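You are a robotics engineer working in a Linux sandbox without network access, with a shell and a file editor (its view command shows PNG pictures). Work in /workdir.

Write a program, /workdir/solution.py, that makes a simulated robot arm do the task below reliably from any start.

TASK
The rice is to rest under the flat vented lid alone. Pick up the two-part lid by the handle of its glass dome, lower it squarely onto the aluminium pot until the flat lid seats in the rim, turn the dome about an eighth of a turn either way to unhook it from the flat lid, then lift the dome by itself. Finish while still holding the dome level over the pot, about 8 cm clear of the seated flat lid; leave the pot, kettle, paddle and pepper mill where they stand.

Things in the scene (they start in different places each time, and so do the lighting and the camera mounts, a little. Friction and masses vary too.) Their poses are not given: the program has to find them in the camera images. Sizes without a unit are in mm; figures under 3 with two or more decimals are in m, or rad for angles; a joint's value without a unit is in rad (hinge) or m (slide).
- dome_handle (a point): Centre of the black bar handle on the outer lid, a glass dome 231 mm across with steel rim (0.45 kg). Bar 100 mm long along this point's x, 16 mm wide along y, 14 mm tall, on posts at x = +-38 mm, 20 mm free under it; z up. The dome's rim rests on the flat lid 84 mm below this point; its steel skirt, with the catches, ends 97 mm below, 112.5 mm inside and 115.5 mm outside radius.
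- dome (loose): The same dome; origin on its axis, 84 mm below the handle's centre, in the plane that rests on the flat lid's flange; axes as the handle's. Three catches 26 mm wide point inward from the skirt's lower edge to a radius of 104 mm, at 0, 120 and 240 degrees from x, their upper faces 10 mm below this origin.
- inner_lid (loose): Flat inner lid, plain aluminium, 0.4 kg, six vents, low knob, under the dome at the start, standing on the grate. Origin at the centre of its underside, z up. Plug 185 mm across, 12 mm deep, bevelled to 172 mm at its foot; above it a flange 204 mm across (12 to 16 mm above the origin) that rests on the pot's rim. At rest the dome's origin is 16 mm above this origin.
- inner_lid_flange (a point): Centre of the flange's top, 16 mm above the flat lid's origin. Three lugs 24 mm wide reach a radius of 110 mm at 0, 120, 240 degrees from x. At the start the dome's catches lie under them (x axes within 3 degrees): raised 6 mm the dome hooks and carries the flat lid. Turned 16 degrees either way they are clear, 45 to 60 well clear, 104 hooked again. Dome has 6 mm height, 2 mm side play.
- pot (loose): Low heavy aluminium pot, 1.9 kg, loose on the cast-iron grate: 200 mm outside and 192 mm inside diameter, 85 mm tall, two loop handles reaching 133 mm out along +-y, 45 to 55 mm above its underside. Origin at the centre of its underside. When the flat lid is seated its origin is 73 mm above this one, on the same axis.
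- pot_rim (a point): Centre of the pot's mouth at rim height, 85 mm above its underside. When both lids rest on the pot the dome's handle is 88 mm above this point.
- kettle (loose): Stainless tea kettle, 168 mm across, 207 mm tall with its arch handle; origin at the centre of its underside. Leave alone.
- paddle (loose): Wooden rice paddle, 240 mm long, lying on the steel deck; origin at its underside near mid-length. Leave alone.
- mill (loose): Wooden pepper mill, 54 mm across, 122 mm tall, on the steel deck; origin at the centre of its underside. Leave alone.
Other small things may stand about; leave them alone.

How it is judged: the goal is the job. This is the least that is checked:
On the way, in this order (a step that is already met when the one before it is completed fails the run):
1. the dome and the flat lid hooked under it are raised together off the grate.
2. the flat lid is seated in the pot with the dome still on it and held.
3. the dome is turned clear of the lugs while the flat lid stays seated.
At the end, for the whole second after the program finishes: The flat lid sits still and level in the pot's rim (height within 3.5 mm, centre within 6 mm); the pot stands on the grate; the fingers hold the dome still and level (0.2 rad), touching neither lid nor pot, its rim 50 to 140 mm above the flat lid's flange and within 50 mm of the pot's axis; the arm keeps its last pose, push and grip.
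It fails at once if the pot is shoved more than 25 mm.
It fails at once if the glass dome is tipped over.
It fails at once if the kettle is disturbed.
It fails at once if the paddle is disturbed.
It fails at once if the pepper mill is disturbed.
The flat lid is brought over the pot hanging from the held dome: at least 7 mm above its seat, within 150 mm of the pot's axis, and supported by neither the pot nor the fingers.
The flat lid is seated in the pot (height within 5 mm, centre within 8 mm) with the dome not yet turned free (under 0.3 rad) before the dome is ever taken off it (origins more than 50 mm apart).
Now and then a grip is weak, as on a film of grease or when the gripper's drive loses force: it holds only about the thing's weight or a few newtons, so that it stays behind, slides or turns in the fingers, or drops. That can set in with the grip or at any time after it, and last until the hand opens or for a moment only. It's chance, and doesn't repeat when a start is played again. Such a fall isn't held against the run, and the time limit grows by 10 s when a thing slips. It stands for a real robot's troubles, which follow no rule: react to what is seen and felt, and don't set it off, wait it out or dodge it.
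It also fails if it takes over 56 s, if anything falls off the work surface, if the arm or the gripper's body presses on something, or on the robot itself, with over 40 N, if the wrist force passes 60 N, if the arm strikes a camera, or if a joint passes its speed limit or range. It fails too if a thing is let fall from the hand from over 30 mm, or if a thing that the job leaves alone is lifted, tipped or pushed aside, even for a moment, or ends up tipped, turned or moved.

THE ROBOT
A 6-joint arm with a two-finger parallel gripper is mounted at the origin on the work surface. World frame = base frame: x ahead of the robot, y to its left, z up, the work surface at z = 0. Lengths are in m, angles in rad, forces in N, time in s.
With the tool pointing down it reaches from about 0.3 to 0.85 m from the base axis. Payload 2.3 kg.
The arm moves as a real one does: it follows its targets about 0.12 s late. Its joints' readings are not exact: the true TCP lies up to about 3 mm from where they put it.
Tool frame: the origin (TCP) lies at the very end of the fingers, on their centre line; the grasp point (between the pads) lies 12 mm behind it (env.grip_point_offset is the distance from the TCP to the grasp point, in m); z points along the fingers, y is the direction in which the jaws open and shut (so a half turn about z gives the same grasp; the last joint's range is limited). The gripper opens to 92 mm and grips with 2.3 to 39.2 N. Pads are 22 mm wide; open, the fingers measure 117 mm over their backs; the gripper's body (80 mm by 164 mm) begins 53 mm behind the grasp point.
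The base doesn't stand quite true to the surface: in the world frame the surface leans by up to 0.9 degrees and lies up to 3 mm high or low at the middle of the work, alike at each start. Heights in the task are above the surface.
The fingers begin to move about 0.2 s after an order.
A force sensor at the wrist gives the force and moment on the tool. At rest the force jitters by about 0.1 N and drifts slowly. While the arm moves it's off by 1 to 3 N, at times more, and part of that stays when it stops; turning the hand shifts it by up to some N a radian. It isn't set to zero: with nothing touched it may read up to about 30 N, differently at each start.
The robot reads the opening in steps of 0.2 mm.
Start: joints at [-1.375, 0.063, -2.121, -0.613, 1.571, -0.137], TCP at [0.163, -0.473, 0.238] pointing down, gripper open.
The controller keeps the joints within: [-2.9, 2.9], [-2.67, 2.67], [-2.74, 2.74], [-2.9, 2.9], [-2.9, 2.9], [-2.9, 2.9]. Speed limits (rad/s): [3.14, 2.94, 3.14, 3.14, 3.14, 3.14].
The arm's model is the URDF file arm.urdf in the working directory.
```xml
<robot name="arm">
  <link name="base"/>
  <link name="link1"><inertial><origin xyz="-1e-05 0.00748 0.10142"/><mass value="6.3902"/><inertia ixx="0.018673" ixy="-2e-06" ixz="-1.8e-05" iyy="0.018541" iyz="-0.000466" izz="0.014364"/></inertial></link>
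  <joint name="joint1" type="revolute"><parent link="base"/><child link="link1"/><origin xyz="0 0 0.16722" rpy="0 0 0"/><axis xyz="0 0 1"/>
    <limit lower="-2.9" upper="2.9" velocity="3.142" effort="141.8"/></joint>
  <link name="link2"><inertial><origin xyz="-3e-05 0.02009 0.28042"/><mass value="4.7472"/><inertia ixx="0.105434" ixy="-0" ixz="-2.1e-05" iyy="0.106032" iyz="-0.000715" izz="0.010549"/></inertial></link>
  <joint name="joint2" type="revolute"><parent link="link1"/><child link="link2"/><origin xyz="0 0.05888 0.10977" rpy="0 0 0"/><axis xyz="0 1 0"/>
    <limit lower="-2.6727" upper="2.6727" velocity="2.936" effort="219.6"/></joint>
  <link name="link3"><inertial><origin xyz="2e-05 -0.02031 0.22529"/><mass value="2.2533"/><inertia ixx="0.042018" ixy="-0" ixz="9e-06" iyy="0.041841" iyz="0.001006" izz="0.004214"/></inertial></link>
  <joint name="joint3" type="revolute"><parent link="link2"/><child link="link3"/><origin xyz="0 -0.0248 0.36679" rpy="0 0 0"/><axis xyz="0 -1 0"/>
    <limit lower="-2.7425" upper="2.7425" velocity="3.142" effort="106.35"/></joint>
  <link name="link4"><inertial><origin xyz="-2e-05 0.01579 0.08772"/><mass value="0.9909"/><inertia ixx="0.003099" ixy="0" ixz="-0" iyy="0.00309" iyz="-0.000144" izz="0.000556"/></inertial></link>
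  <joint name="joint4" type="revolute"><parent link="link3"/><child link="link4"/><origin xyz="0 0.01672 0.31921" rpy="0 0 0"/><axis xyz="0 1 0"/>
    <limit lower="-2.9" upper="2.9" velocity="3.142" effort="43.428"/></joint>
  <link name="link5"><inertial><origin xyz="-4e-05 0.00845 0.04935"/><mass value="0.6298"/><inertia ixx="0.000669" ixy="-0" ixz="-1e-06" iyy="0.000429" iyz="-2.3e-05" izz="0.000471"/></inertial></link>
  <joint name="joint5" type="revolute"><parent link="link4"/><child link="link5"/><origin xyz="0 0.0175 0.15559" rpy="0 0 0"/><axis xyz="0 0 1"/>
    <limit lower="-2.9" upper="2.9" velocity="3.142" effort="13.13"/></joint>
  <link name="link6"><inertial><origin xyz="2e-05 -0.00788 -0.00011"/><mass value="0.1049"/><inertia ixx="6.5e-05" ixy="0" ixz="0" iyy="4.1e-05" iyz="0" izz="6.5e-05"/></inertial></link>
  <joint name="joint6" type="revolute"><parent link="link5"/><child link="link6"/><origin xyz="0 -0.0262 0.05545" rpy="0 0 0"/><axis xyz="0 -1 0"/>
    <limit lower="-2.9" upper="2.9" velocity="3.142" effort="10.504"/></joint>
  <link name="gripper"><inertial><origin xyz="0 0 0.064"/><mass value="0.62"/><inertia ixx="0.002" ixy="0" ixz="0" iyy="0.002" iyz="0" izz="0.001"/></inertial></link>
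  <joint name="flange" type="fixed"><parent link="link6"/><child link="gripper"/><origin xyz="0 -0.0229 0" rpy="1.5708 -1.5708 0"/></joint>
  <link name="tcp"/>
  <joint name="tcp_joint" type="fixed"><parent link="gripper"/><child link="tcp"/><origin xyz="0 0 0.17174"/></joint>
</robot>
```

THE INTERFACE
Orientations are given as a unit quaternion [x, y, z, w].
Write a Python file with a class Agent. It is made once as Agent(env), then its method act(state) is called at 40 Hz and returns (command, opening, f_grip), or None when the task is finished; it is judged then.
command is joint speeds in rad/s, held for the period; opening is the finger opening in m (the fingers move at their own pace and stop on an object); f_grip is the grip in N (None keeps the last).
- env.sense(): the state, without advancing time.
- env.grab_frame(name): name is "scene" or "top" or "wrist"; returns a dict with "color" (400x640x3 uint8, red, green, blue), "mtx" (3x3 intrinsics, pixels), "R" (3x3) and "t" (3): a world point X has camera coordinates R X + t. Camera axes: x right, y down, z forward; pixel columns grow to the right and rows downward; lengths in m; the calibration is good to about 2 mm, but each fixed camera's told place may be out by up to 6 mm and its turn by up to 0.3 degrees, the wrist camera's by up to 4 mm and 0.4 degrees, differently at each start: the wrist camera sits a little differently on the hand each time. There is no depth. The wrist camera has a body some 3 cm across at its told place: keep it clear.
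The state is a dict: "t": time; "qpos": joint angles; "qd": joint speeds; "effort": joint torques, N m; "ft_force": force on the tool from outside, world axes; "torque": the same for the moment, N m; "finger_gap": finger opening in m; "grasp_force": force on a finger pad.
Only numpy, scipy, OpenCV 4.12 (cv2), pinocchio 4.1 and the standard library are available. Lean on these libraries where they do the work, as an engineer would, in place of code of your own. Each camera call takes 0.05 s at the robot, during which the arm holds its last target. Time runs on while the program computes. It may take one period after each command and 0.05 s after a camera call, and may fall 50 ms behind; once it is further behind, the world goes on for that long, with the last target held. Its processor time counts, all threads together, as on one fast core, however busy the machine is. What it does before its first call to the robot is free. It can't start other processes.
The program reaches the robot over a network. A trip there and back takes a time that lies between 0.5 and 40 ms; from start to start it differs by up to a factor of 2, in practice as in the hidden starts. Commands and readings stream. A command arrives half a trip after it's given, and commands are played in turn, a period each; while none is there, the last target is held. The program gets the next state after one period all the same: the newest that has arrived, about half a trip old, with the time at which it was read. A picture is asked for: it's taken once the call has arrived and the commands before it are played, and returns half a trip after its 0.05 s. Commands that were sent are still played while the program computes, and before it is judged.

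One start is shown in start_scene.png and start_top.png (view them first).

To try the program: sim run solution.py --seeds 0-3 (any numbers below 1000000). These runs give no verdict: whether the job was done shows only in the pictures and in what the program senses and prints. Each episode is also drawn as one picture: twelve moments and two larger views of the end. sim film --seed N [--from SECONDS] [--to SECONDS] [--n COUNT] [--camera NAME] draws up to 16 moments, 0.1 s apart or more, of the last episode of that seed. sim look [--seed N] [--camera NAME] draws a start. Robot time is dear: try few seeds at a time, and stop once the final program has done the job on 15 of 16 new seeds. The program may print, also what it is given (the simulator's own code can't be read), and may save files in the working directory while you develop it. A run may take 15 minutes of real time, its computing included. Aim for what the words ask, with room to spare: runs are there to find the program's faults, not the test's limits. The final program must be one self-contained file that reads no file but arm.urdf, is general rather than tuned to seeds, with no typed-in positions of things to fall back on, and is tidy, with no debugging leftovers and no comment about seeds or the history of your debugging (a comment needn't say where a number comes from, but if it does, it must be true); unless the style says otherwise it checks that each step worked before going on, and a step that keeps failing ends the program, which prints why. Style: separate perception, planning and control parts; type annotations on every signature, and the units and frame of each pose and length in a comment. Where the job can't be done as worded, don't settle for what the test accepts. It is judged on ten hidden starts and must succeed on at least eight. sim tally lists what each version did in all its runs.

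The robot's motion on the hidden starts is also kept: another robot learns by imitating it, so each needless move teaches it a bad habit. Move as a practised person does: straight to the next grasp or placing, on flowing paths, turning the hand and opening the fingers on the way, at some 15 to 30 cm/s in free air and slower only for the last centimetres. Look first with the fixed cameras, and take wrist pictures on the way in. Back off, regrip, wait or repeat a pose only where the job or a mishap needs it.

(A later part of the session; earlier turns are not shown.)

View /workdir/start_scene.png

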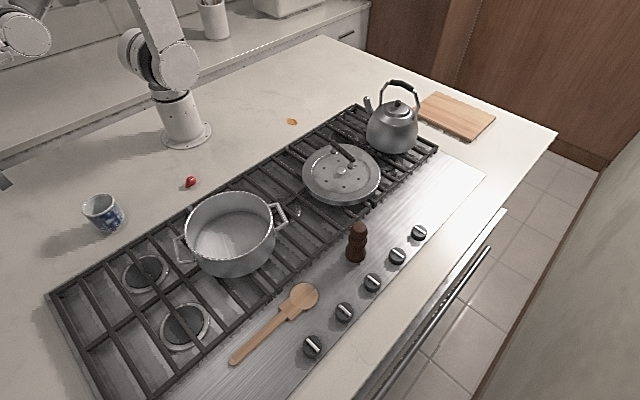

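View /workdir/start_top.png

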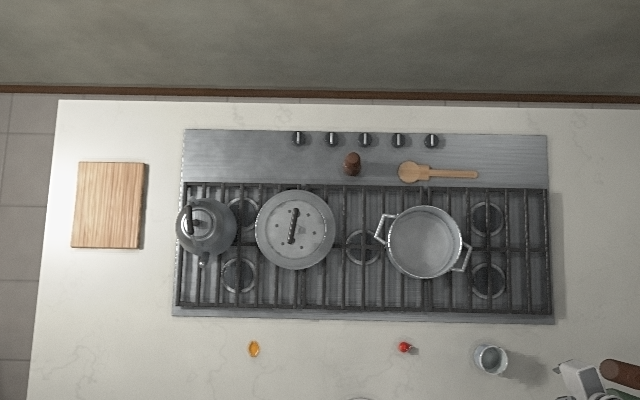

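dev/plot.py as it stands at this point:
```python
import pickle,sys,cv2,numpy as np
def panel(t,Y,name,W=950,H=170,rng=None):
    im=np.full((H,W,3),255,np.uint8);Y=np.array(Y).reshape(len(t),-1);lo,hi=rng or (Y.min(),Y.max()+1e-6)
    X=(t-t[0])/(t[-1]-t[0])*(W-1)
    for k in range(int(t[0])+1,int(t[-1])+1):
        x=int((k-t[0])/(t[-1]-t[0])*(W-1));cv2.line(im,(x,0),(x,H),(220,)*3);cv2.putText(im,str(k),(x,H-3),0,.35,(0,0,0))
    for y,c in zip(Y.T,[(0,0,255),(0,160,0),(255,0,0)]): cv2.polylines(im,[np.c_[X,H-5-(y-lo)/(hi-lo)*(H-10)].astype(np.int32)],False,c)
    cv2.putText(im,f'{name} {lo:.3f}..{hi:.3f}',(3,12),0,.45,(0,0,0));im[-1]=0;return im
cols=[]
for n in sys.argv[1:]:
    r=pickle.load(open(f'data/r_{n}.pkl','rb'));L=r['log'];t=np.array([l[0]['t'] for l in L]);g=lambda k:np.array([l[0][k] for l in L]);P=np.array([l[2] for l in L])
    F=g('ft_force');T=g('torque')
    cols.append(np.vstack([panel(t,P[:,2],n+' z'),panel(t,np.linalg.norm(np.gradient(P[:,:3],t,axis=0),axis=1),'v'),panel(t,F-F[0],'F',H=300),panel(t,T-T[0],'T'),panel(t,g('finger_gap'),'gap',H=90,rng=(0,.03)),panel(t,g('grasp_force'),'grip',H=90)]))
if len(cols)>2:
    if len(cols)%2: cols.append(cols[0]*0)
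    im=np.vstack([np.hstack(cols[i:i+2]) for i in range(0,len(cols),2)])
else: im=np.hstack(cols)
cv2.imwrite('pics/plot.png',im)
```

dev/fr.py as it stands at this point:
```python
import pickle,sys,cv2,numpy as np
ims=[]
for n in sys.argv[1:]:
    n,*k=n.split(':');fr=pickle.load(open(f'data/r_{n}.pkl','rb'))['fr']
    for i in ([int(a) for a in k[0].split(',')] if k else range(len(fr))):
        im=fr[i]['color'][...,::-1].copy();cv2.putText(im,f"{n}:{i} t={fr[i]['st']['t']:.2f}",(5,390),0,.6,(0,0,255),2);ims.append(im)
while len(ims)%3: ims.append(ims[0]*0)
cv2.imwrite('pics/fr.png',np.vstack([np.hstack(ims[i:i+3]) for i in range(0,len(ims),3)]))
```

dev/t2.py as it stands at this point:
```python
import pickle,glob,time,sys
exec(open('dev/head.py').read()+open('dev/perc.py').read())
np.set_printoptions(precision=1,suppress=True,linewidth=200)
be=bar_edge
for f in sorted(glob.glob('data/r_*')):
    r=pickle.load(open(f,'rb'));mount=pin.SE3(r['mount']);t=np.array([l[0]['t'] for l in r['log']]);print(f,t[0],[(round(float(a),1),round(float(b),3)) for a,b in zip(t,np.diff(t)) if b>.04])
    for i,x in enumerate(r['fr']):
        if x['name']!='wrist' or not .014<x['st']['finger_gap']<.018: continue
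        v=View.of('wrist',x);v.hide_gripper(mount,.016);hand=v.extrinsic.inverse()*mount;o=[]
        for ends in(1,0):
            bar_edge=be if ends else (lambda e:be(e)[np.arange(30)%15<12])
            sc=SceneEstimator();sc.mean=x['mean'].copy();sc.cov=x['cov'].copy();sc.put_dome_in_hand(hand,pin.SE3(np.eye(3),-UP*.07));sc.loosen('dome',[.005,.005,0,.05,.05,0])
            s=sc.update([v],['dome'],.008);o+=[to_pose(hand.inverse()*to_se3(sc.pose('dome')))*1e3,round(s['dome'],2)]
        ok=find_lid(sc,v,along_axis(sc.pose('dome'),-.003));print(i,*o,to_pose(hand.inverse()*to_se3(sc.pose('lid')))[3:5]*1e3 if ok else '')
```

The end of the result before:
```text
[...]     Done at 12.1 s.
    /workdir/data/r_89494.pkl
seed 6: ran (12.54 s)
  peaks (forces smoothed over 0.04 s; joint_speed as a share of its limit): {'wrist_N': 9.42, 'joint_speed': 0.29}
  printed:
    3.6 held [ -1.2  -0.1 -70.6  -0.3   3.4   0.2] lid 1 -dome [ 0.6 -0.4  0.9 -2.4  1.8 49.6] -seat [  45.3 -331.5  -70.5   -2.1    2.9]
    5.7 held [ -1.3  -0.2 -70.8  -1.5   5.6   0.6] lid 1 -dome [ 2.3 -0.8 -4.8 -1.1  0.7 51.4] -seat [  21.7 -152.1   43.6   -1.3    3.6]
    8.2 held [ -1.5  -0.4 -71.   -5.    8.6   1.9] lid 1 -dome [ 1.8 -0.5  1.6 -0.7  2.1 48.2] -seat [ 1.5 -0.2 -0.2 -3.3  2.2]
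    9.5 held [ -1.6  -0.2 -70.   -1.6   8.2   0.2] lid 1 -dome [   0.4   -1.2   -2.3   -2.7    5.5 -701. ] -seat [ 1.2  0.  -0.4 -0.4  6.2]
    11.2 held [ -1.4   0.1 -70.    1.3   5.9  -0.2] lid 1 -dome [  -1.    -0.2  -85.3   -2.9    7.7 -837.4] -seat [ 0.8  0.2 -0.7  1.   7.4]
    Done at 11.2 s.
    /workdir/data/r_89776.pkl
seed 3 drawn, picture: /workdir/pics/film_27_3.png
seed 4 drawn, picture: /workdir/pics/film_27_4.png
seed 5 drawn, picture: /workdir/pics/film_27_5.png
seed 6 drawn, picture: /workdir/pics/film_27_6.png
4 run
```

```bash
cd /workdir; python dev/plot.py 95320 60621 89494 89776; cp pics/plot.png pics/plot0.png; cat > dev/fault.sh <<'E'
# usage: fault.sh seed name 'condition' force|open duration
cd /workdir; f=dev/f_$2.py; cp dev/run.py $f; cat >> $f <<EOF
def _FAULT(s,st,r):
    p=s.path.pose;pot=s.scene.pose('pot');d=np.hypot(*(p-pot)[:2]);h=p[2]-pot[2]-0.074
    if s.f0 is None and s.holding and ($3): s.f0=st['t'];print('FAULT',st['t'])
    if s.f0 and s.f0>0:
        if r[1]>0.01 or st['t']>s.f0+$5: s.f0=-1
        else: return (r[0],0.022,r[2]) if '$4'=='open' else (r[0],r[1],float('$4'))
    return r
EOF
sim run $f --seeds $1 | grep -v -e '^1 run' -e drawn
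E
(bash dev/fault.sh 7 a 'd<0.26' 2.3 9 > data/a.txt; bash dev/fault.sh 8 b 'd<0.19' 2.3 9 > data/b.txt;  bash dev/fault.sh 9 c 'd<0.08' 2.3 9 > data/c.txt; bash dev/fault.sh 10 d 's.twisted and h>0.04' open 0.4 > data/d.txt); cat data/[a-d].txt
```

View /workdir/pics/plot0.png

```text
seed 7: ran (18.88 s, 1.24 s of it while the program computed)
  peaks (forces smoothed over 0.04 s; joint_speed as a share of its limit): {'wrist_N': 8.54, 'joint_speed': 0.28}
  printed:
    4.6 held [ -1.1   0.2 -70.5   1.1   2.4   0.4] lid 1 -dome [ 1.1 -1.9  0.3 -2.9  1.3 25.3] -seat [ 32.3 350.1 -75.1  -1.    2.1]
    FAULT 6.1083
    At 6.2 s the dome has slipped out of the fingers.
    10.4 held [ -0.6   0.2 -70.4   2.    2.   -0.4] lid 1 -dome [ -1.2   0.7   0.4  -3.2   1.2 -76.7] -seat [ 25.6 258.3 -74.1  -2.1   2.5]
    12.4 held [ -0.6   0.2 -70.3   2.2   1.6  -0.6] lid 1 -dome [  0.2   0.7  -6.   -1.1  -0.4 -76.7] -seat [ 14.7 149.1  41.2  -0.3   2.9]
    14.7 held [ -0.6   0.5 -70.2   5.2   0.9  -1. ] lid 1 -dome [ -0.1   0.5  -0.   -1.8   0.7 -76.4] -seat [ 0.8  0.   1.3 -0.1 -0.7]
    15.8 held [ -0.4  -0.2 -70.8  -2.2  -0.    0.5] lid 1 -dome [  -0.1    0.5   -1.6    1.9    5.2 -692.6] -seat [ 0.9  0.1  1.4  1.3 -0.8]
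    17.6 held [ -0.2  -0.2 -71.4  -2.1  -0.2   0.7] lid 1 -dome [  -0.9   -0.6  -84.7    0.7   -2.6 -837.9] -seat [ 1.   0.1  1.   0.8 -3. ]
    Done at 17.6 s.
    /workdir/data/r_40854.pkl
seed 8: ran (20.42 s, 1.57 s of it while the program computed)
  peaks (forces smoothed over 0.04 s; joint_speed as a share of its limit): {'wrist_N': 8.38, 'joint_speed': 0.29}
  printed:
    3.5 held [ -2.    0.  -70.8   0.4   5.    0.3] lid 1 -dome [ 0.1 -1.3  0.8 -1.   3.3 31.7] -seat [  52.9 -394.1  -68.7    0.     5.4]
    FAULT 5.5417
    At 5.7 s the dome has slipped out of the fingers.
    11.4 held [ -0.8   0.2 -71.1   2.1   2.2  -0.5] lid 1 -dome [ 2.4 -4.7 -2.2 -6.   3.9  7.9] -seat [  22.8 -213.4  -45.9  375.6   14.4]
    13.7 held [ -0.8   0.1 -71.4   1.2   3.7  -0. ] lid 1 -dome [ 2.2 -5.2 -5.3 -0.2  2.2 -0.2] -seat [  15.4 -158.7   42.4   -0.7    1. ]
    16.1 held [ -1.2  -0.1 -71.5  -0.8   8.6   0.5] lid 1 -dome [ 1.8 -4.4  0.5 -0.8  3.8 -2.6] -seat [ 1.3 -2.7  0.3 -0.9  6. ]
    17.3 held [ -0.7   0.1 -71.4   2.1   5.2  -1.2] lid 1 -dome [  -0.3   -1.5   -2.9   -1.9    9.3 -699.8] -seat [ 1.2 -2.   0.5  1.8  7.5]
    19.1 held [ -0.4   0.1 -71.4   1.5   4.4  -0.9] lid 1 -dome [  -0.8   -0.7  -85.6    3.1    8.5 -836. ] -seat [ 1.2 -2.  -0.   3.3  7.2]
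    Done at 19.1 s.
    /workdir/data/r_70600.pkl
seed 9: ran (18.77 s, 1.41 s of it while the program computed)
  peaks (forces smoothed over 0.04 s; joint_speed as a share of its limit): {'wrist_N': 9.95, 'joint_speed': 0.28}
  printed:
    4.5 held [ -1.7  -0.1 -70.2   0.    4.8  -0.1] lid 1 -dome [-0.4 -0.6  0.  -0.1  1.6 44.3] -seat [ 14.9 303.6 -73.3  -1.8   3.3]
    6.5 held [ -1.8   0.2 -70.7   3.1   6.2  -0.7] lid 1 -dome [ 1.5 -0.3 -5.4 -0.6  0.9 44.4] -seat [  7.9 153.2  41.2   2.7   6.4]
    FAULT 6.8
    At 6.9 s the dome has slipped out of the fingers.
    10.8 held [ -0.9   0.2 -70.6   2.    4.6  -0.2] lid 1 -dome [-0.2  1.7  1.1 -1.8  0.2 44.2] -seat [ 4.8 79.8 13.4 -0.5  9.3]
    12.0 held [ -1.    0.2 -70.5   2.3   4.8  -0.2] lid 1 -dome [ 0.5  1.2 -5.2 -2.4  1.3 45.8] -seat [ 5.9 95.2 42.8 -1.8  1.5]
    14.4 held [ -1.4   0.3 -70.2   3.5   8.6  -0.8] lid 1 -dome [ 0.5  1.6  0.3  1.   1.6 47. ] -seat [ 0.7  0.6  2.  -0.4  2.8]
    15.7 held [ -1.2  -0.3 -70.9  -2.9   8.9   1.1] lid 1 -dome [  -1.1    1.4   -1.5    4.6    7.5 -698.9] -seat [0.2 1.2 2.1 0.8 1.9]
    17.5 held [ -1.   -0.2 -71.6  -2.   10.5   0.3] lid 1 -dome [  -0.5    0.3  -85.1    3.1    3.  -836.6] -seat [0.1 1.9 1.5 1.3 3.3]
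    Done at 17.5 s.
    /workdir/data/r_88185.pkl
seed 10: ran (16.91 s)
  peaks (forces smoothed over 0.04 s; joint_speed as a share of its limit): {'wrist_N': 8.88, 'joint_speed': 0.29}
  printed:
    3.7 held [ -1.9   0.4 -70.5   3.5   2.8  -0.2] lid 1 -dome [ 0.9 -2.8  1.3 -3.7  0.3 -8. ] -seat [ -46.2 -357.2  -69.7   -1.1    2.9]
    5.8 held [ -2.2   0.3 -70.1   2.8   5.    0.1] lid 1 -dome [  2.9  -2.9  -5.4  -0.8  -0.5 -10.4] -seat [ -17.6 -154.7   44.4   -1.1   -1. ]
    8.4 held [ -2.5   0.4 -69.9   3.9   6.3  -0.3] lid 1 -dome [ 2.4 -2.8  0.8 -0.7  1.7 -8.7] -seat [ 2.  -1.  -0.4  0.9 -0.3]
    9.6 held [ -2.1   0.2 -69.7   1.9   5.8  -0.4] lid 1 -dome [   0.6   -1.5   -2.3    0.4    4.4 -692. ] -seat [ 2.2 -0.6 -0.3  0.4  0.6]
    FAULT 10.525
    At 11.3 s the dome has slipped out of the fingers.
    14.0 held [ -1.    0.4 -70.9   4.4   2.9  -0.8] lid 1 -dome [   1.9    0.1    0.9    3.8   -4.8 -837.8] -seat [ 2.   0.4  0.7  3.  -1.5]
    15.6 held [ -1.1   0.2 -71.1   1.9   3.2  -0.5] lid 1 -dome [  -2.7   -0.3  -84.5    6.3    0.8 -835.5] -seat [ 0.3  0.1  0.4  4.9 -0.7]
    Done at 15.6 s.
    /workdir/data/r_29724.pkl
```

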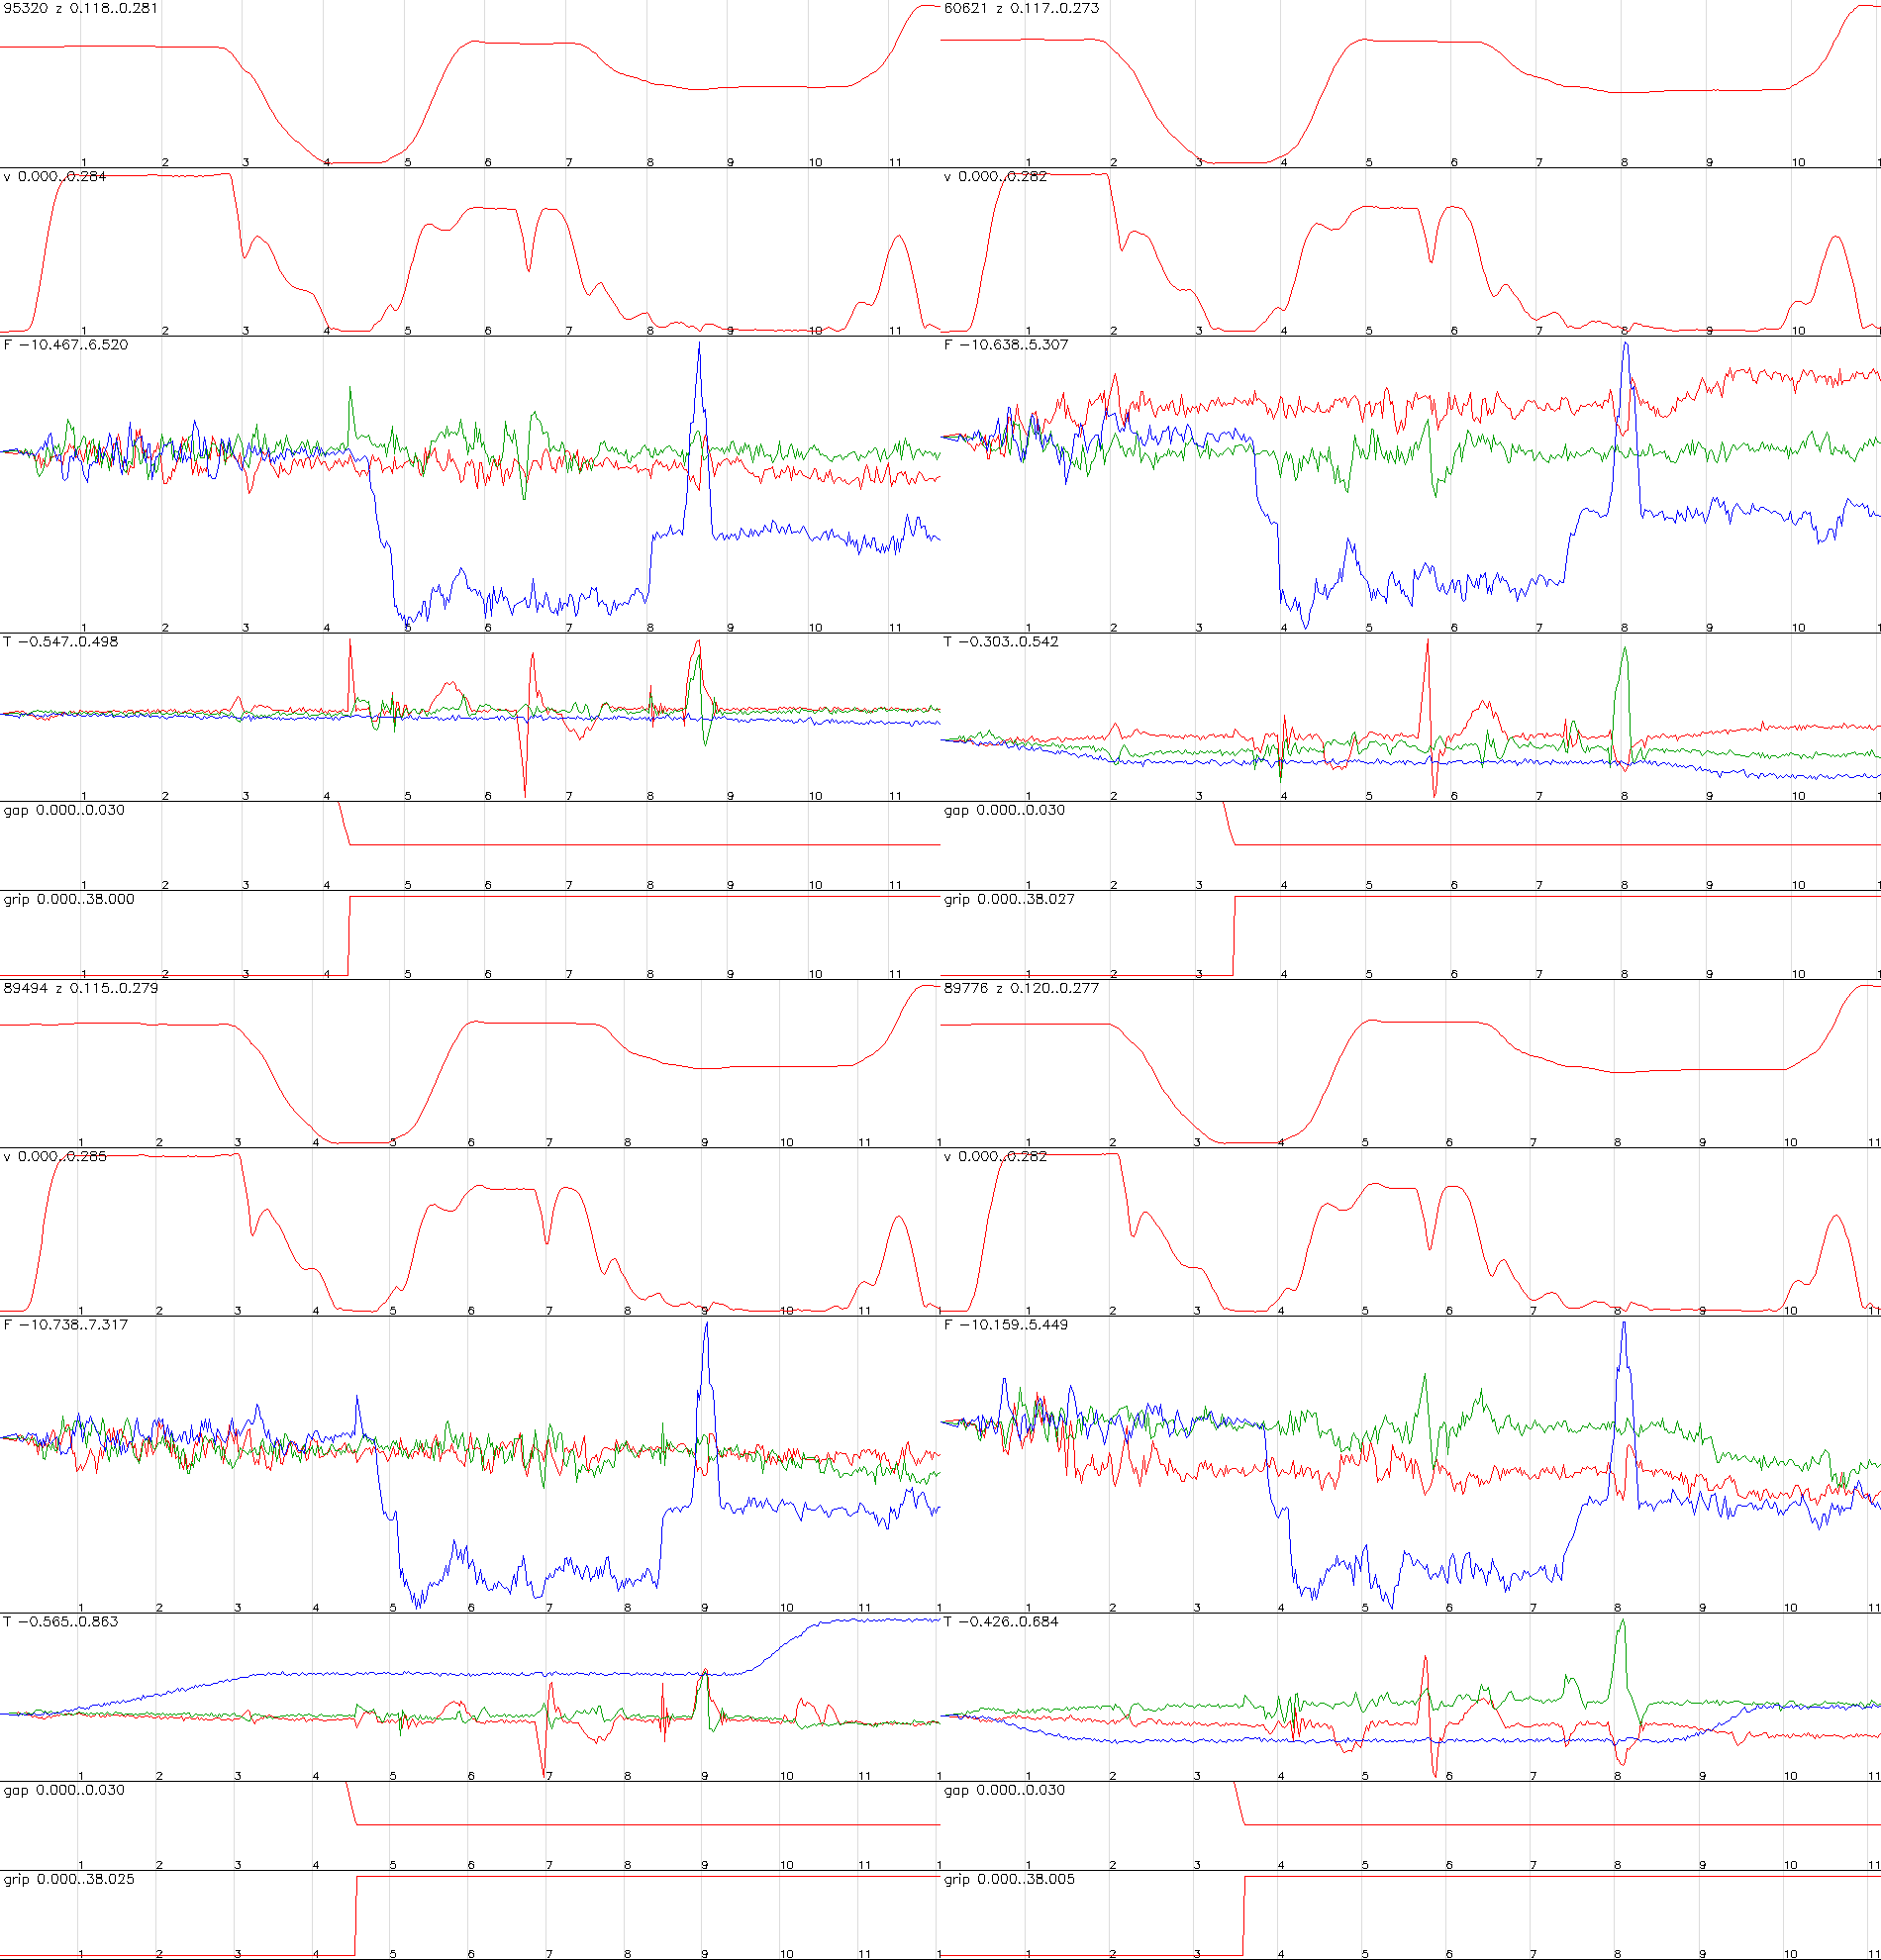

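```bash
cd /workdir; ls -t pics | head -5; python dev/plot.py 40854 70600 88185 29724; python dev/fr.py 40854:5,7,8 70600:5,7,8 88185:6,8,9 29724:8,9,11
```

View /workdir/pics/fr.png

View /workdir/pics/plot.png

```text
film_31_10.png
film_30_9.png
film_29_8.png
film_28_7.png
plot0.png
```

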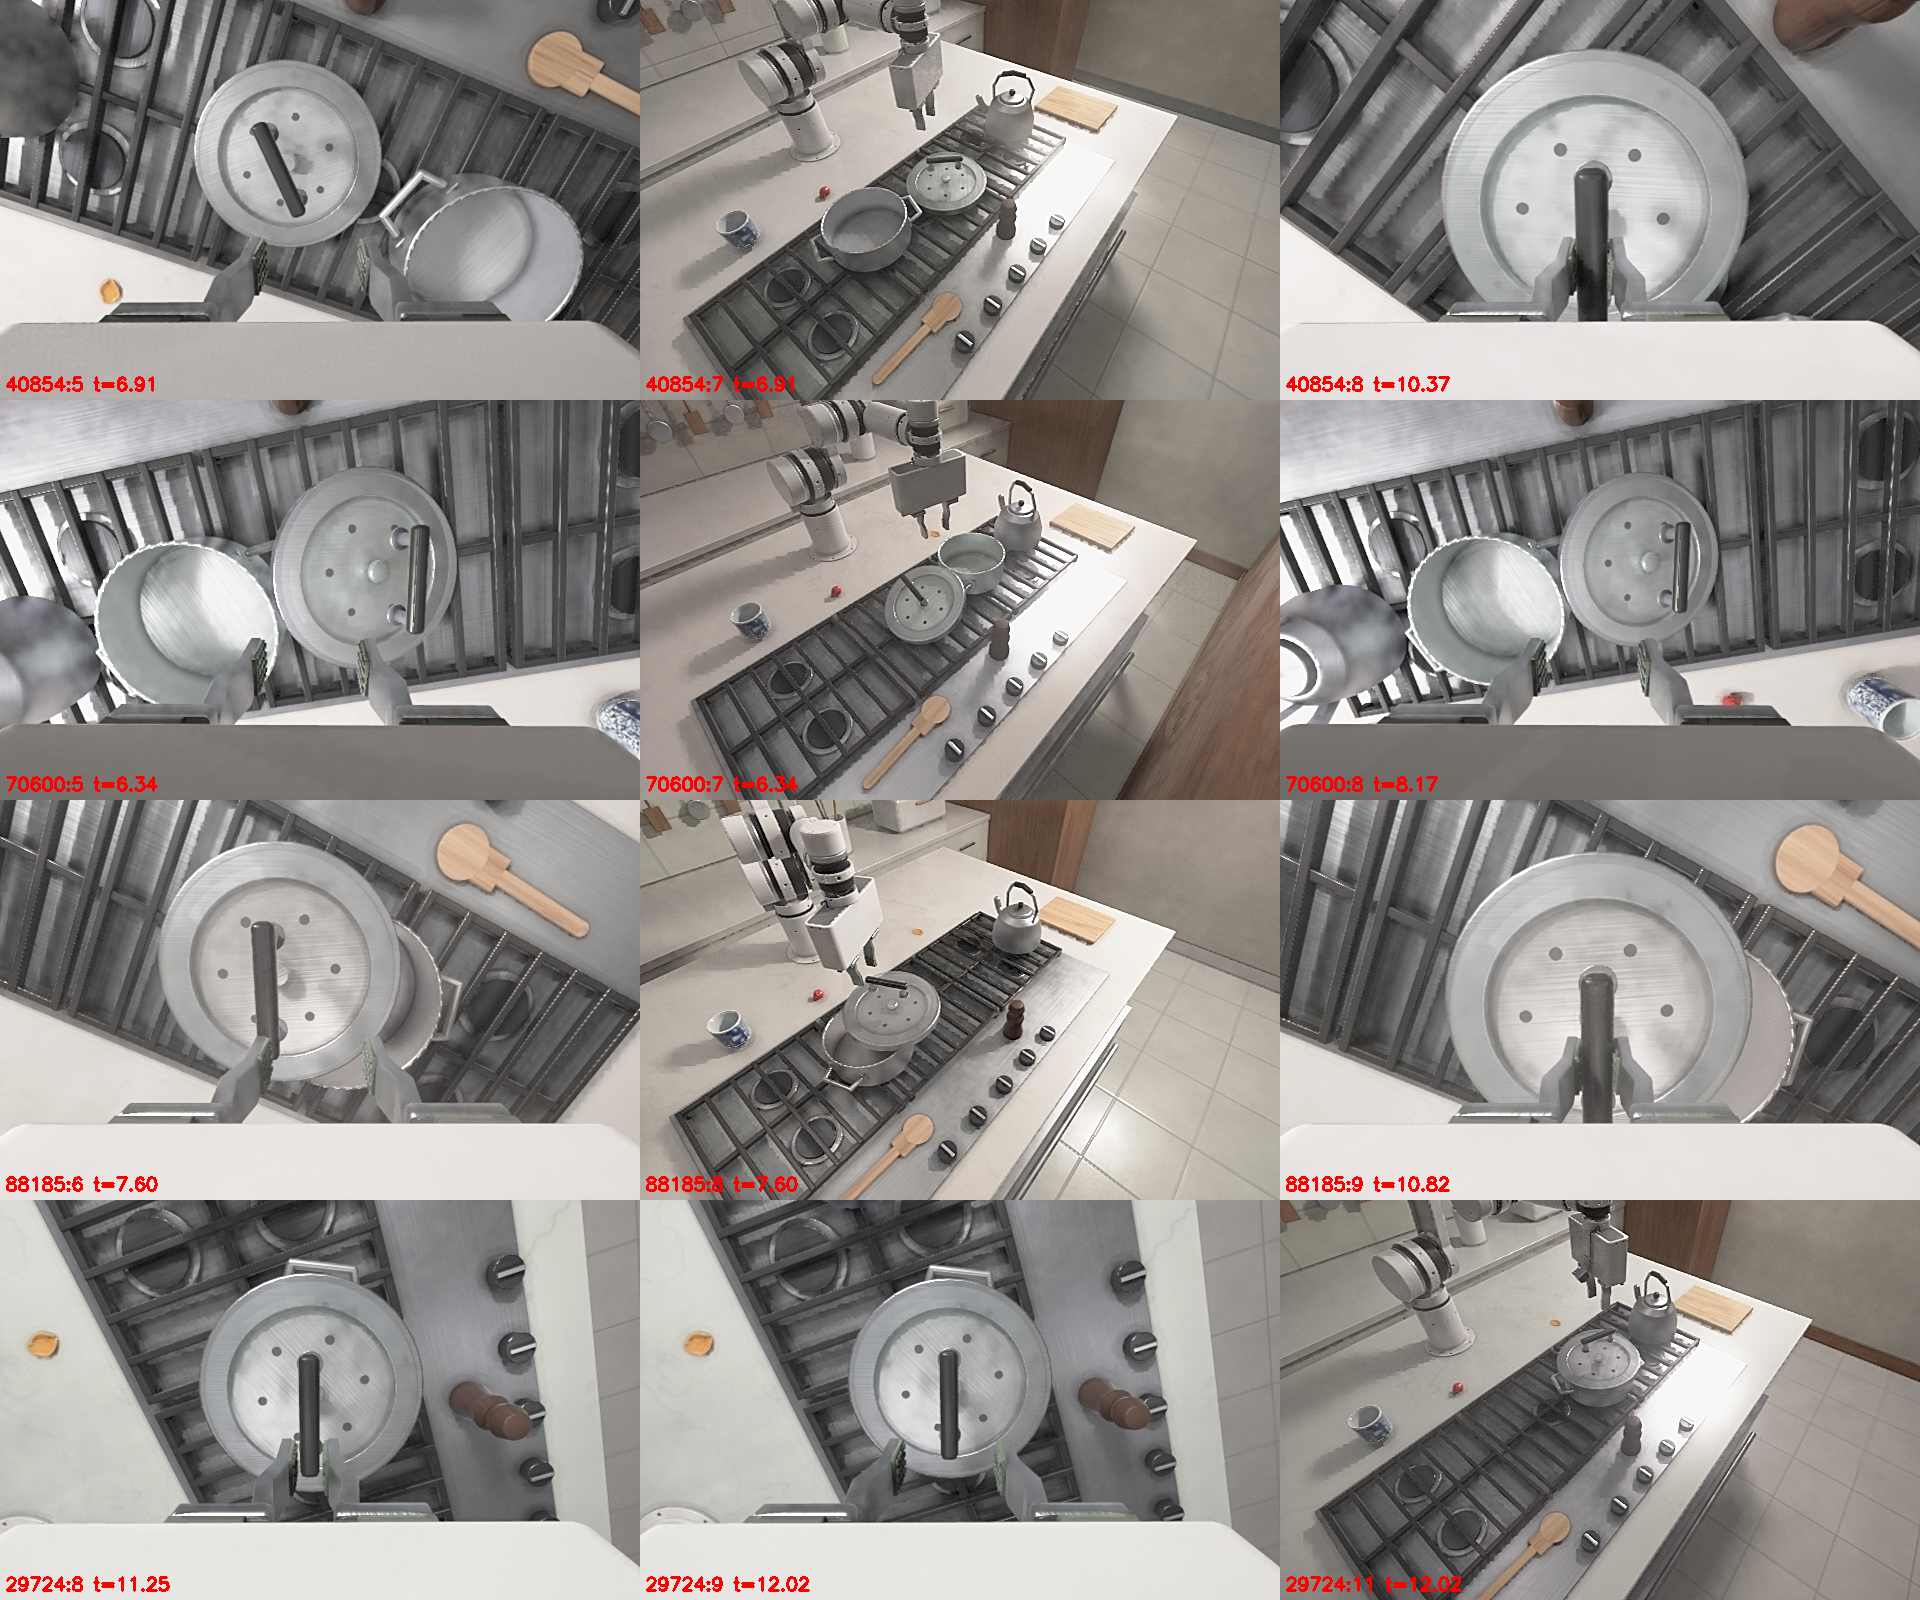

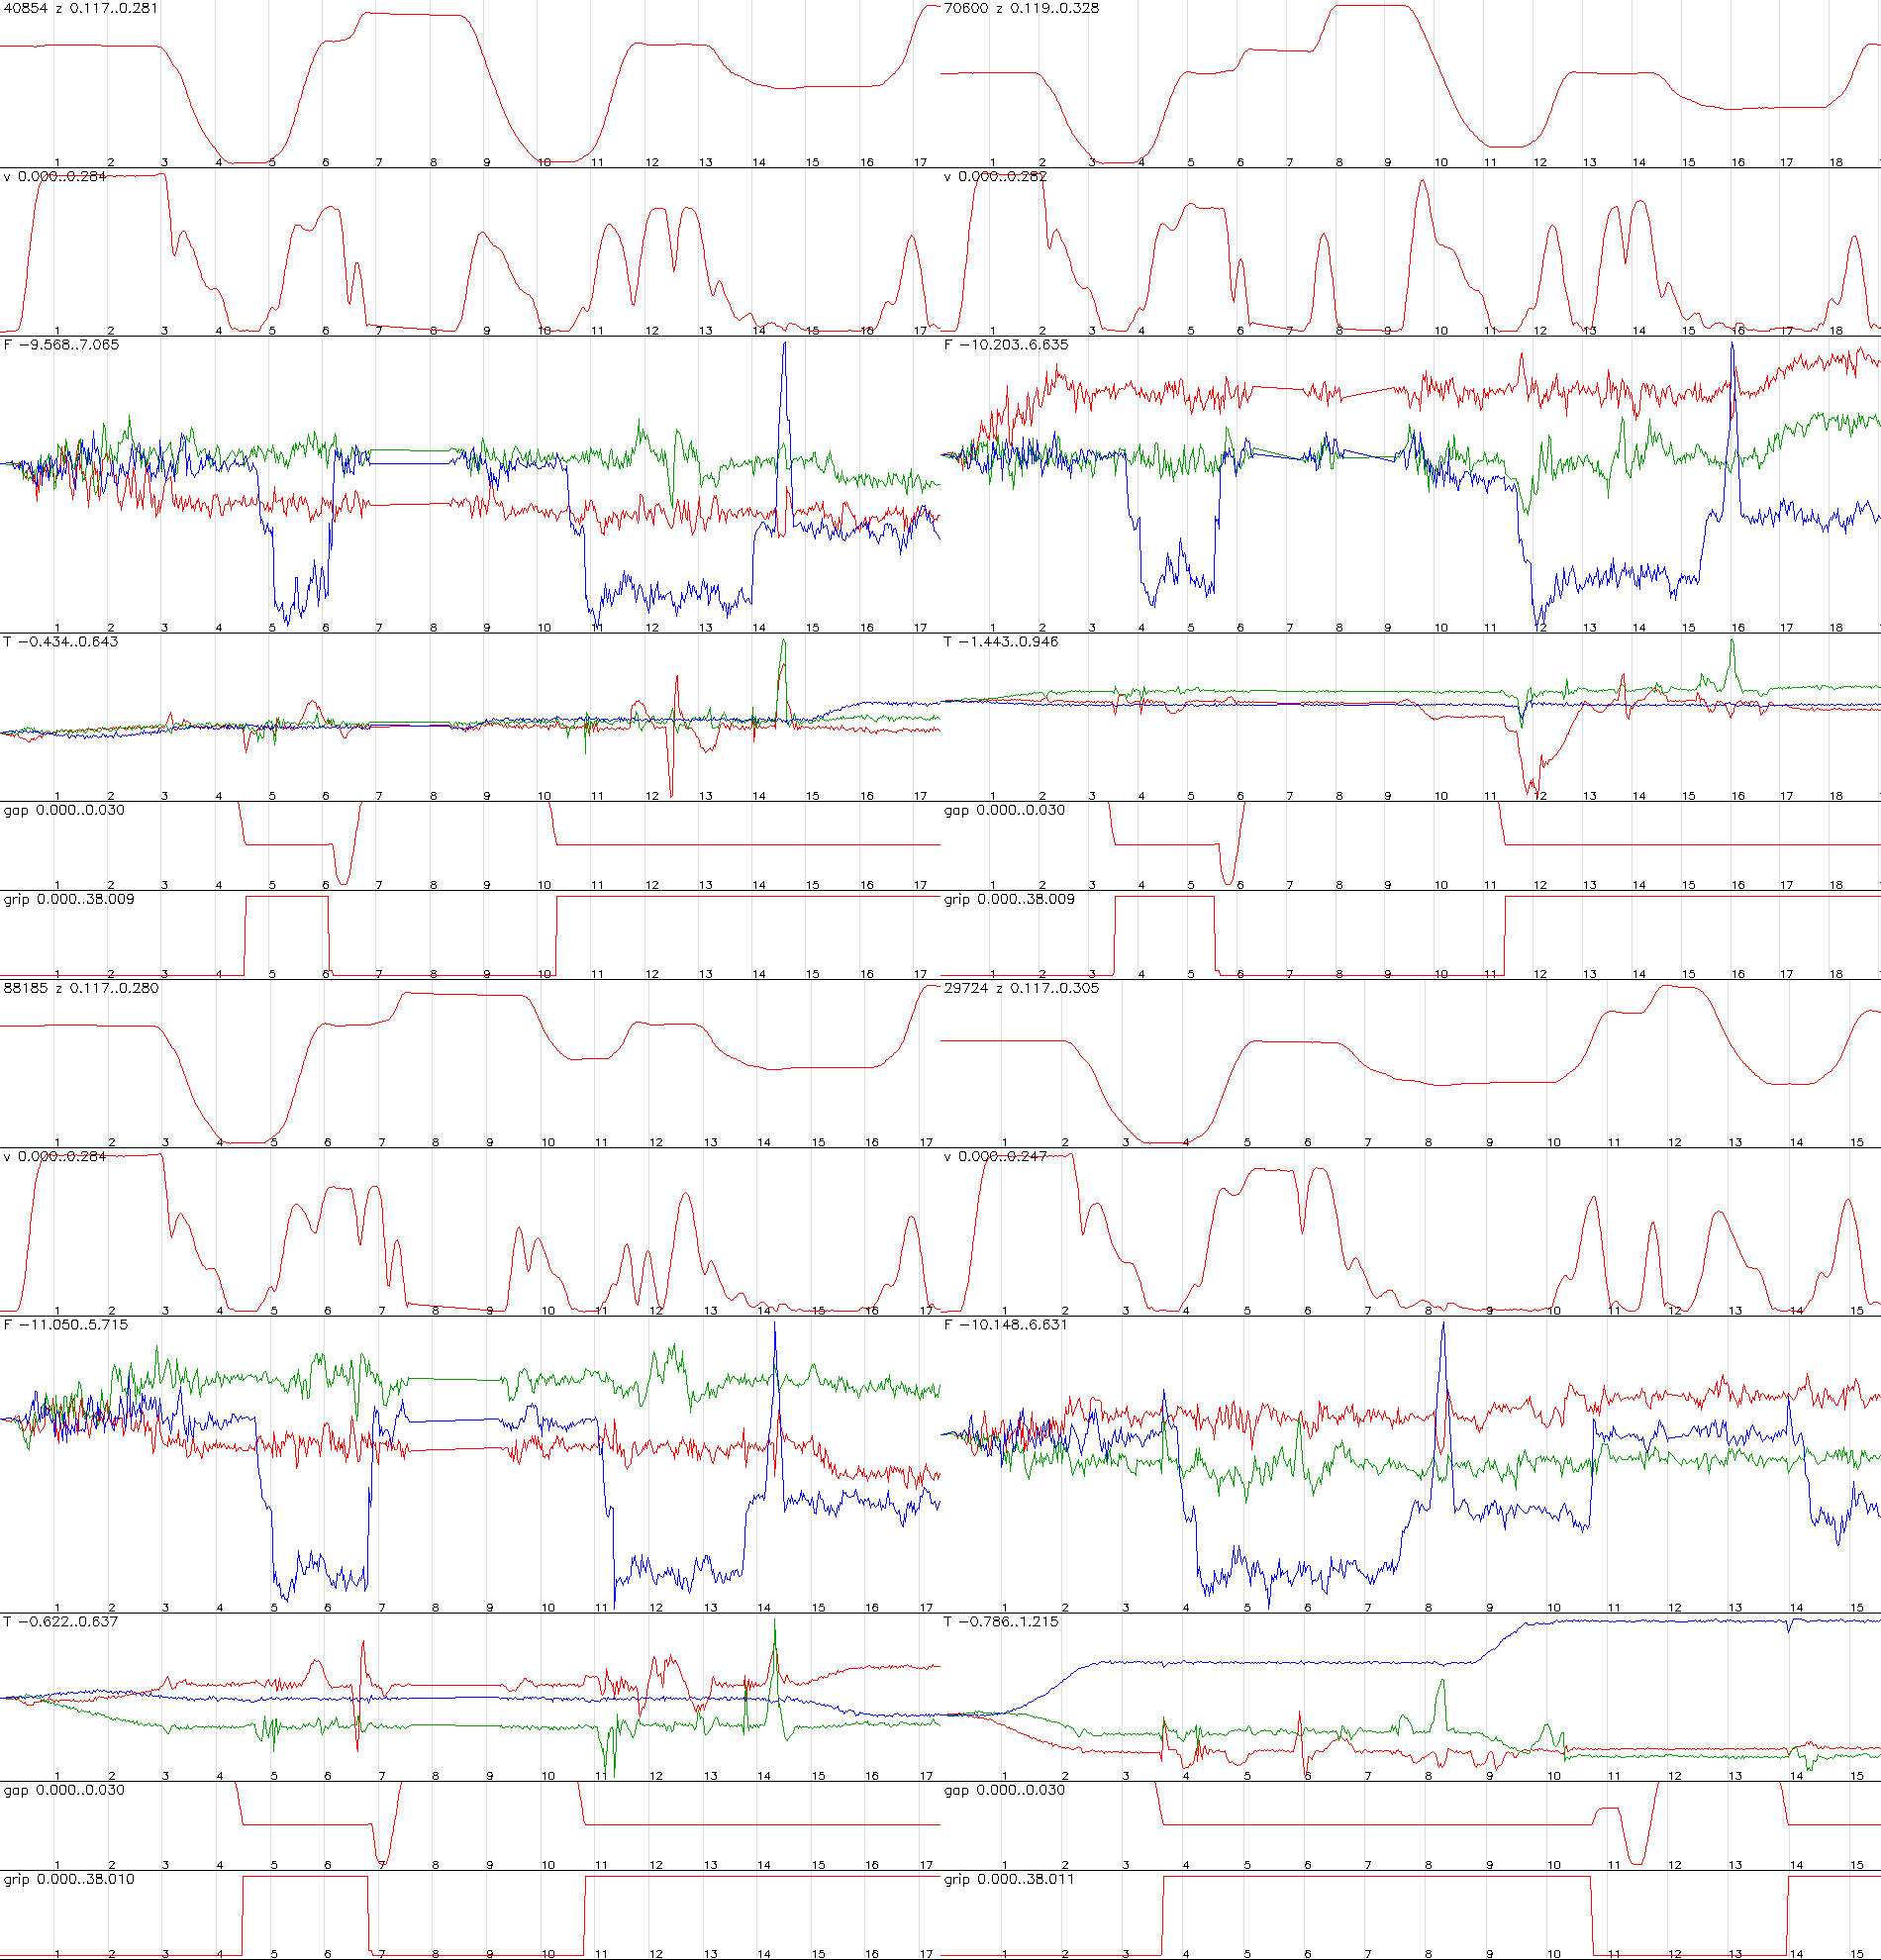

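```bash
cd /workdir; cat > dev/t3.py <<'E'
import pickle,glob,time,sys
exec(open('dev/head.py').read()+open('dev/perc.py').read())
np.set_printoptions(precision=1,suppress=True,linewidth=200)
def est(x):
    sc=SceneEstimator();sc.mean=x['mean'].copy();sc.cov=x['cov'].copy();return sc
for f in sorted(glob.glob('data/r_*')):
    r=pickle.load(open(f,'rb'));mount=pin.SE3(r['mount']);fr=r['fr']
    for i,x in enumerate(fr):
        if x['name']!='wrist' or i==0: continue
        v=View.of('wrist',x);v.hide_gripper(mount,x['st']['finger_gap']);hand=v.extrinsic.inverse()*mount
        if x['st']['finger_gap']>.03 and 'loose' in sys.argv:
            V=[v]+([View.of(y['name'],y) for y in fr[i+1:i+3]] if i>3 else [View.of(y['name'],y) for y in fr[1:3]])
            sc=est(x);near=to_pose(hand);t=time.time();g=search_dome(sc,v,near);t1=time.time();ok=fit_loose_dome(sc,V,g,near[5])
            print(f,i,ok,round(t1-t,2),round(time.time()-t1,2),sc.pose('dome')*1e3,[round(sc.support(u,'dome'),2) for u in V],round(best_bar_yaw(sc,v,sc.pose('dome'))[0],2))
            if not ok:
                for p in g:
                    s=est(x);out=[]
                    for used,w in(([v],(8.,6.,4.,2.)),(V,(5.,3.,2.,1.5))):
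                        p[5]=best_bar_yaw(s,v,p)[1];s.reset('dome',p,FALLEN_SIGMA);out+=[p*1e3,round(s.update(used,['dome'],.008*(len(used)==1),w)['dome'],2)];p=s.pose('dome')
                    print('    ',*out,p*1e3,round(s.support(v,'dome'),2))
        if .014<x['st']['finger_gap']<.018 and 'held' in sys.argv and i in(5,8) and i+1<len(fr):
            sc=est(fr[i+1]);true=hand.inverse()*to_se3(sc.pose('dome'));o=[];t=0
            for dz,pv in((0,0),(.002,0),(.004,0),(.007,0),(.012,0),(.018,0),(0,.03),(0,-.06),(.005,.15)):
                bar=true.act(UP*BAR_Z);R=pin.exp3(np.array([0,pv,0.]));e=pin.SE3(R,bar-R@bar+UP*dz)*true
                t0=time.time();s=est(x);h=find_held_dome(s,v,hand,e);t=max(t,time.time()-t0);o.append(((to_pose(h)-to_pose(true))[[0,2,4]]*1e3).round().astype(int).tolist())
            print(f[5:12],i,round(sc.support(v,'dome'),2),o,round(t,2))
E
export OMP_NUM_THREADS=1; python dev/t3.py loose & python dev/t3.py held > data/h.txt; wait; cat data/h.txt
```

```text
data/r_29724.pkl 3 True 2.49 0.24 [ 509.5 -195.8   46.2   -2.8   13.1  418.3] [0.98, 0.98, 0.95] 0.58
data/r_29724.pkl 9 True 2.87 0.22 [ 556.8  156.9  116.4   -7.     9.5 1245.4] [0.96, 0.7, 0.94] 0.61
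data/r_40854.pkl 3 True 2.51 0.21 [520.2 204.3  46.2  -4.5   8.8 360.5] [1.0, 0.98, 0.93] 0.56
data/r_40854.pkl 5 True 2.46 0.21 [515.7 110.5  47.2  -4.4  10.8 756.1] [1.0, 0.7, 0.89] 0.54
data/r_60621.pkl 3 True 2.47 0.22 [ 519.5 -181.5   46.5   12.6   39.5 -392.6] [0.99, 1.0, 0.97] 0.54
data/r_70600.pkl 3 True 2.49 0.23 [ 547.  -181.1   49.2   -8.4    6.5 -188.6] [0.99, 0.97, 0.95] 0.56
data/r_70600.pkl 5 False 2.5 0.2 [ 545.9 -181.    48.8   -8.     6.1 -190.4] [0.19, 0.41, 0.27] 0.14
     [ 514.7    1.2   59.3  270.   155.9 -926.4] 0.57 [ 514.8   -1.1   61.7  265.   119.9 -803.6] 0.51 [ 515.7    1.7   64.4  275.3  102.3 -765.7] 0.53
     [505.1   1.7  52.3 180.    0.  644.4] 0.61 [ 506.1    2.4   63.7  207.9  -23.7 2050. ] 0.48 [ 511.2    2.9   67.4  269.1   17.6 2024.5] 0.59
     [ 508.3    1.3   57.6  360.     0.  -612.2] 0.76 [ 507.8   -5.7   58.6  306.4   37.9 -484.2] 0.48 [ 508.3   -4.4   59.4  311.6   35.7 -436.1] 0.8
     [  502.7     8.4    45.2     0.      0.  -1083.5] 0.6 [  509.9     1.6    57.5   187.5    59.  -2541.9] 0.51 [  511.3     3.3    65.8   252.5    16.3 -2546.1] 0.7
     [ 512.2    0.6   73.3  360.     0.  -193.4] 0.83 [511.9  -0.1  77.6 342.7  49.8  -6.7] 0.73 [ 513.2    2.1   74.8  371.    17.  -203.2] 0.79
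     [ 507.4    3.7   58.4  270.  -155.9 -717. ] 0.6 [ 511.7    1.6   70.4  319.4   -9.9 -543.6] 0.62 [ 513.3    2.1   74.3  329.    34.2 -465.9] 0.66
     [ 503.3    5.2   56.4   90.  -155.9  958.6] 0.36 [ 503.3    5.2   56.4   90.  -155.9  958.6] 0.41 [ 503.3    5.2   56.4   90.  -155.9  958.6] 0.23
     [ 503.7    6.1   93.5  450.  -155.9   68.4] 0.54 [503.2   2.3  91.5 382.7 -58.5 -81. ] 0.47 [ 505.5    3.2   85.5  386.6  -97.1 -132.5] 0.45
data/r_70600.pkl 8 True 2.49 0.21 [ 513.3    2.1   74.8  370.8   13.8 -200.3] [0.72, 0.61, 0.96] 0.31
data/r_88185.pkl 3 True 2.48 0.21 [548.1 161.4  47.   -2.1   2.7 455. ] [1.0, 1.0, 0.93] 0.44
data/r_88185.pkl 6 True 2.43 0.21 [537.9 -65.3 133.3  -2.4   9.  454.9] [1.0, 0.76, 0.84] 0.47
data/r_89494.pkl 3 True 2.45 0.22 [ 541.8  195.1   45.2  -16.6   35.7 -874.5] [0.8, 0.84, 0.76] 0.41
data/r_89776.pkl 3 True 2.44 0.22 [ 557.6 -164.7   49.9   -4.3    4.5 -255.1] [1.0, 1.0, 0.98] 0.53
data/r_95320.pkl 3 True 2.42 0.21 [ 467.6  157.8   47.7   -4.     5.8 -421.8] [1.0, 0.97, 0.93] 0.55
r_29724 5 0.93 [[0, 0, 3], [-1, 2, 2], [-1, 3, 2], [-1, 0, 11], [-1, 1, 11], [-1, 1, 11], [-2, 0, 25], [-1, 1, 11], [-1, 0, 12]] 0.1
r_29724 8 0.22 [[0, 0, 0], [0, 2, 0], [0, 4, 0], [0, 7, 0], [0, 12, 0], [-10, -2, 120], [-3, 0, 30], [-8, -21, 90], [-13, 6, 150]] 0.1
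r_40854 8 0.85 [[0, 0, 1], [0, 2, 0], [0, 3, 0], [0, 0, 8], [0, 0, 8], [0, 0, 8], [-1, 0, 25], [0, 0, 6], [0, 0, 6]] 0.09
r_60621 5 0.96 [[0, 0, 2], [0, 1, 2], [0, 0, 10], [0, 0, 10], [0, 0, 10], [0, 0, 10], [-1, 0, 25], [0, 0, 10], [0, 0, 10]] 0.14
r_88185 5 0.93 [[0, 0, 1], [0, 1, 2], [0, 3, 2], [0, 0, 6], [0, 0, 6], [0, 0, 6], [-1, 0, 24], [0, 0, 6], [0, 0, 7]] 0.08
r_89494 5 0.95 [[0, 0, -1], [0, 1, 0], [0, 2, 0], [0, 0, -2], [0, 0, -2], [0, 0, -2], [-1, 0, 22], [0, 0, -2], [0, 0, -2]] 0.08
r_89776 5 0.87 [[0, 0, 2], [0, 1, 3], [0, 3, 3], [0, 0, 13], [0, 0, 12], [0, 0, 12], [-1, 0, 26], [0, 0, 12], [0, -1, -4]] 0.08
r_95320 5 0.98 [[0, 0, 0], [0, 1, 0], [0, 0, 1], [0, 0, 1], [0, 0, 1], [0, 0, 1], [-1, 0, 23], [0, 0, 1], [0, 0, 1]] 0.08
```

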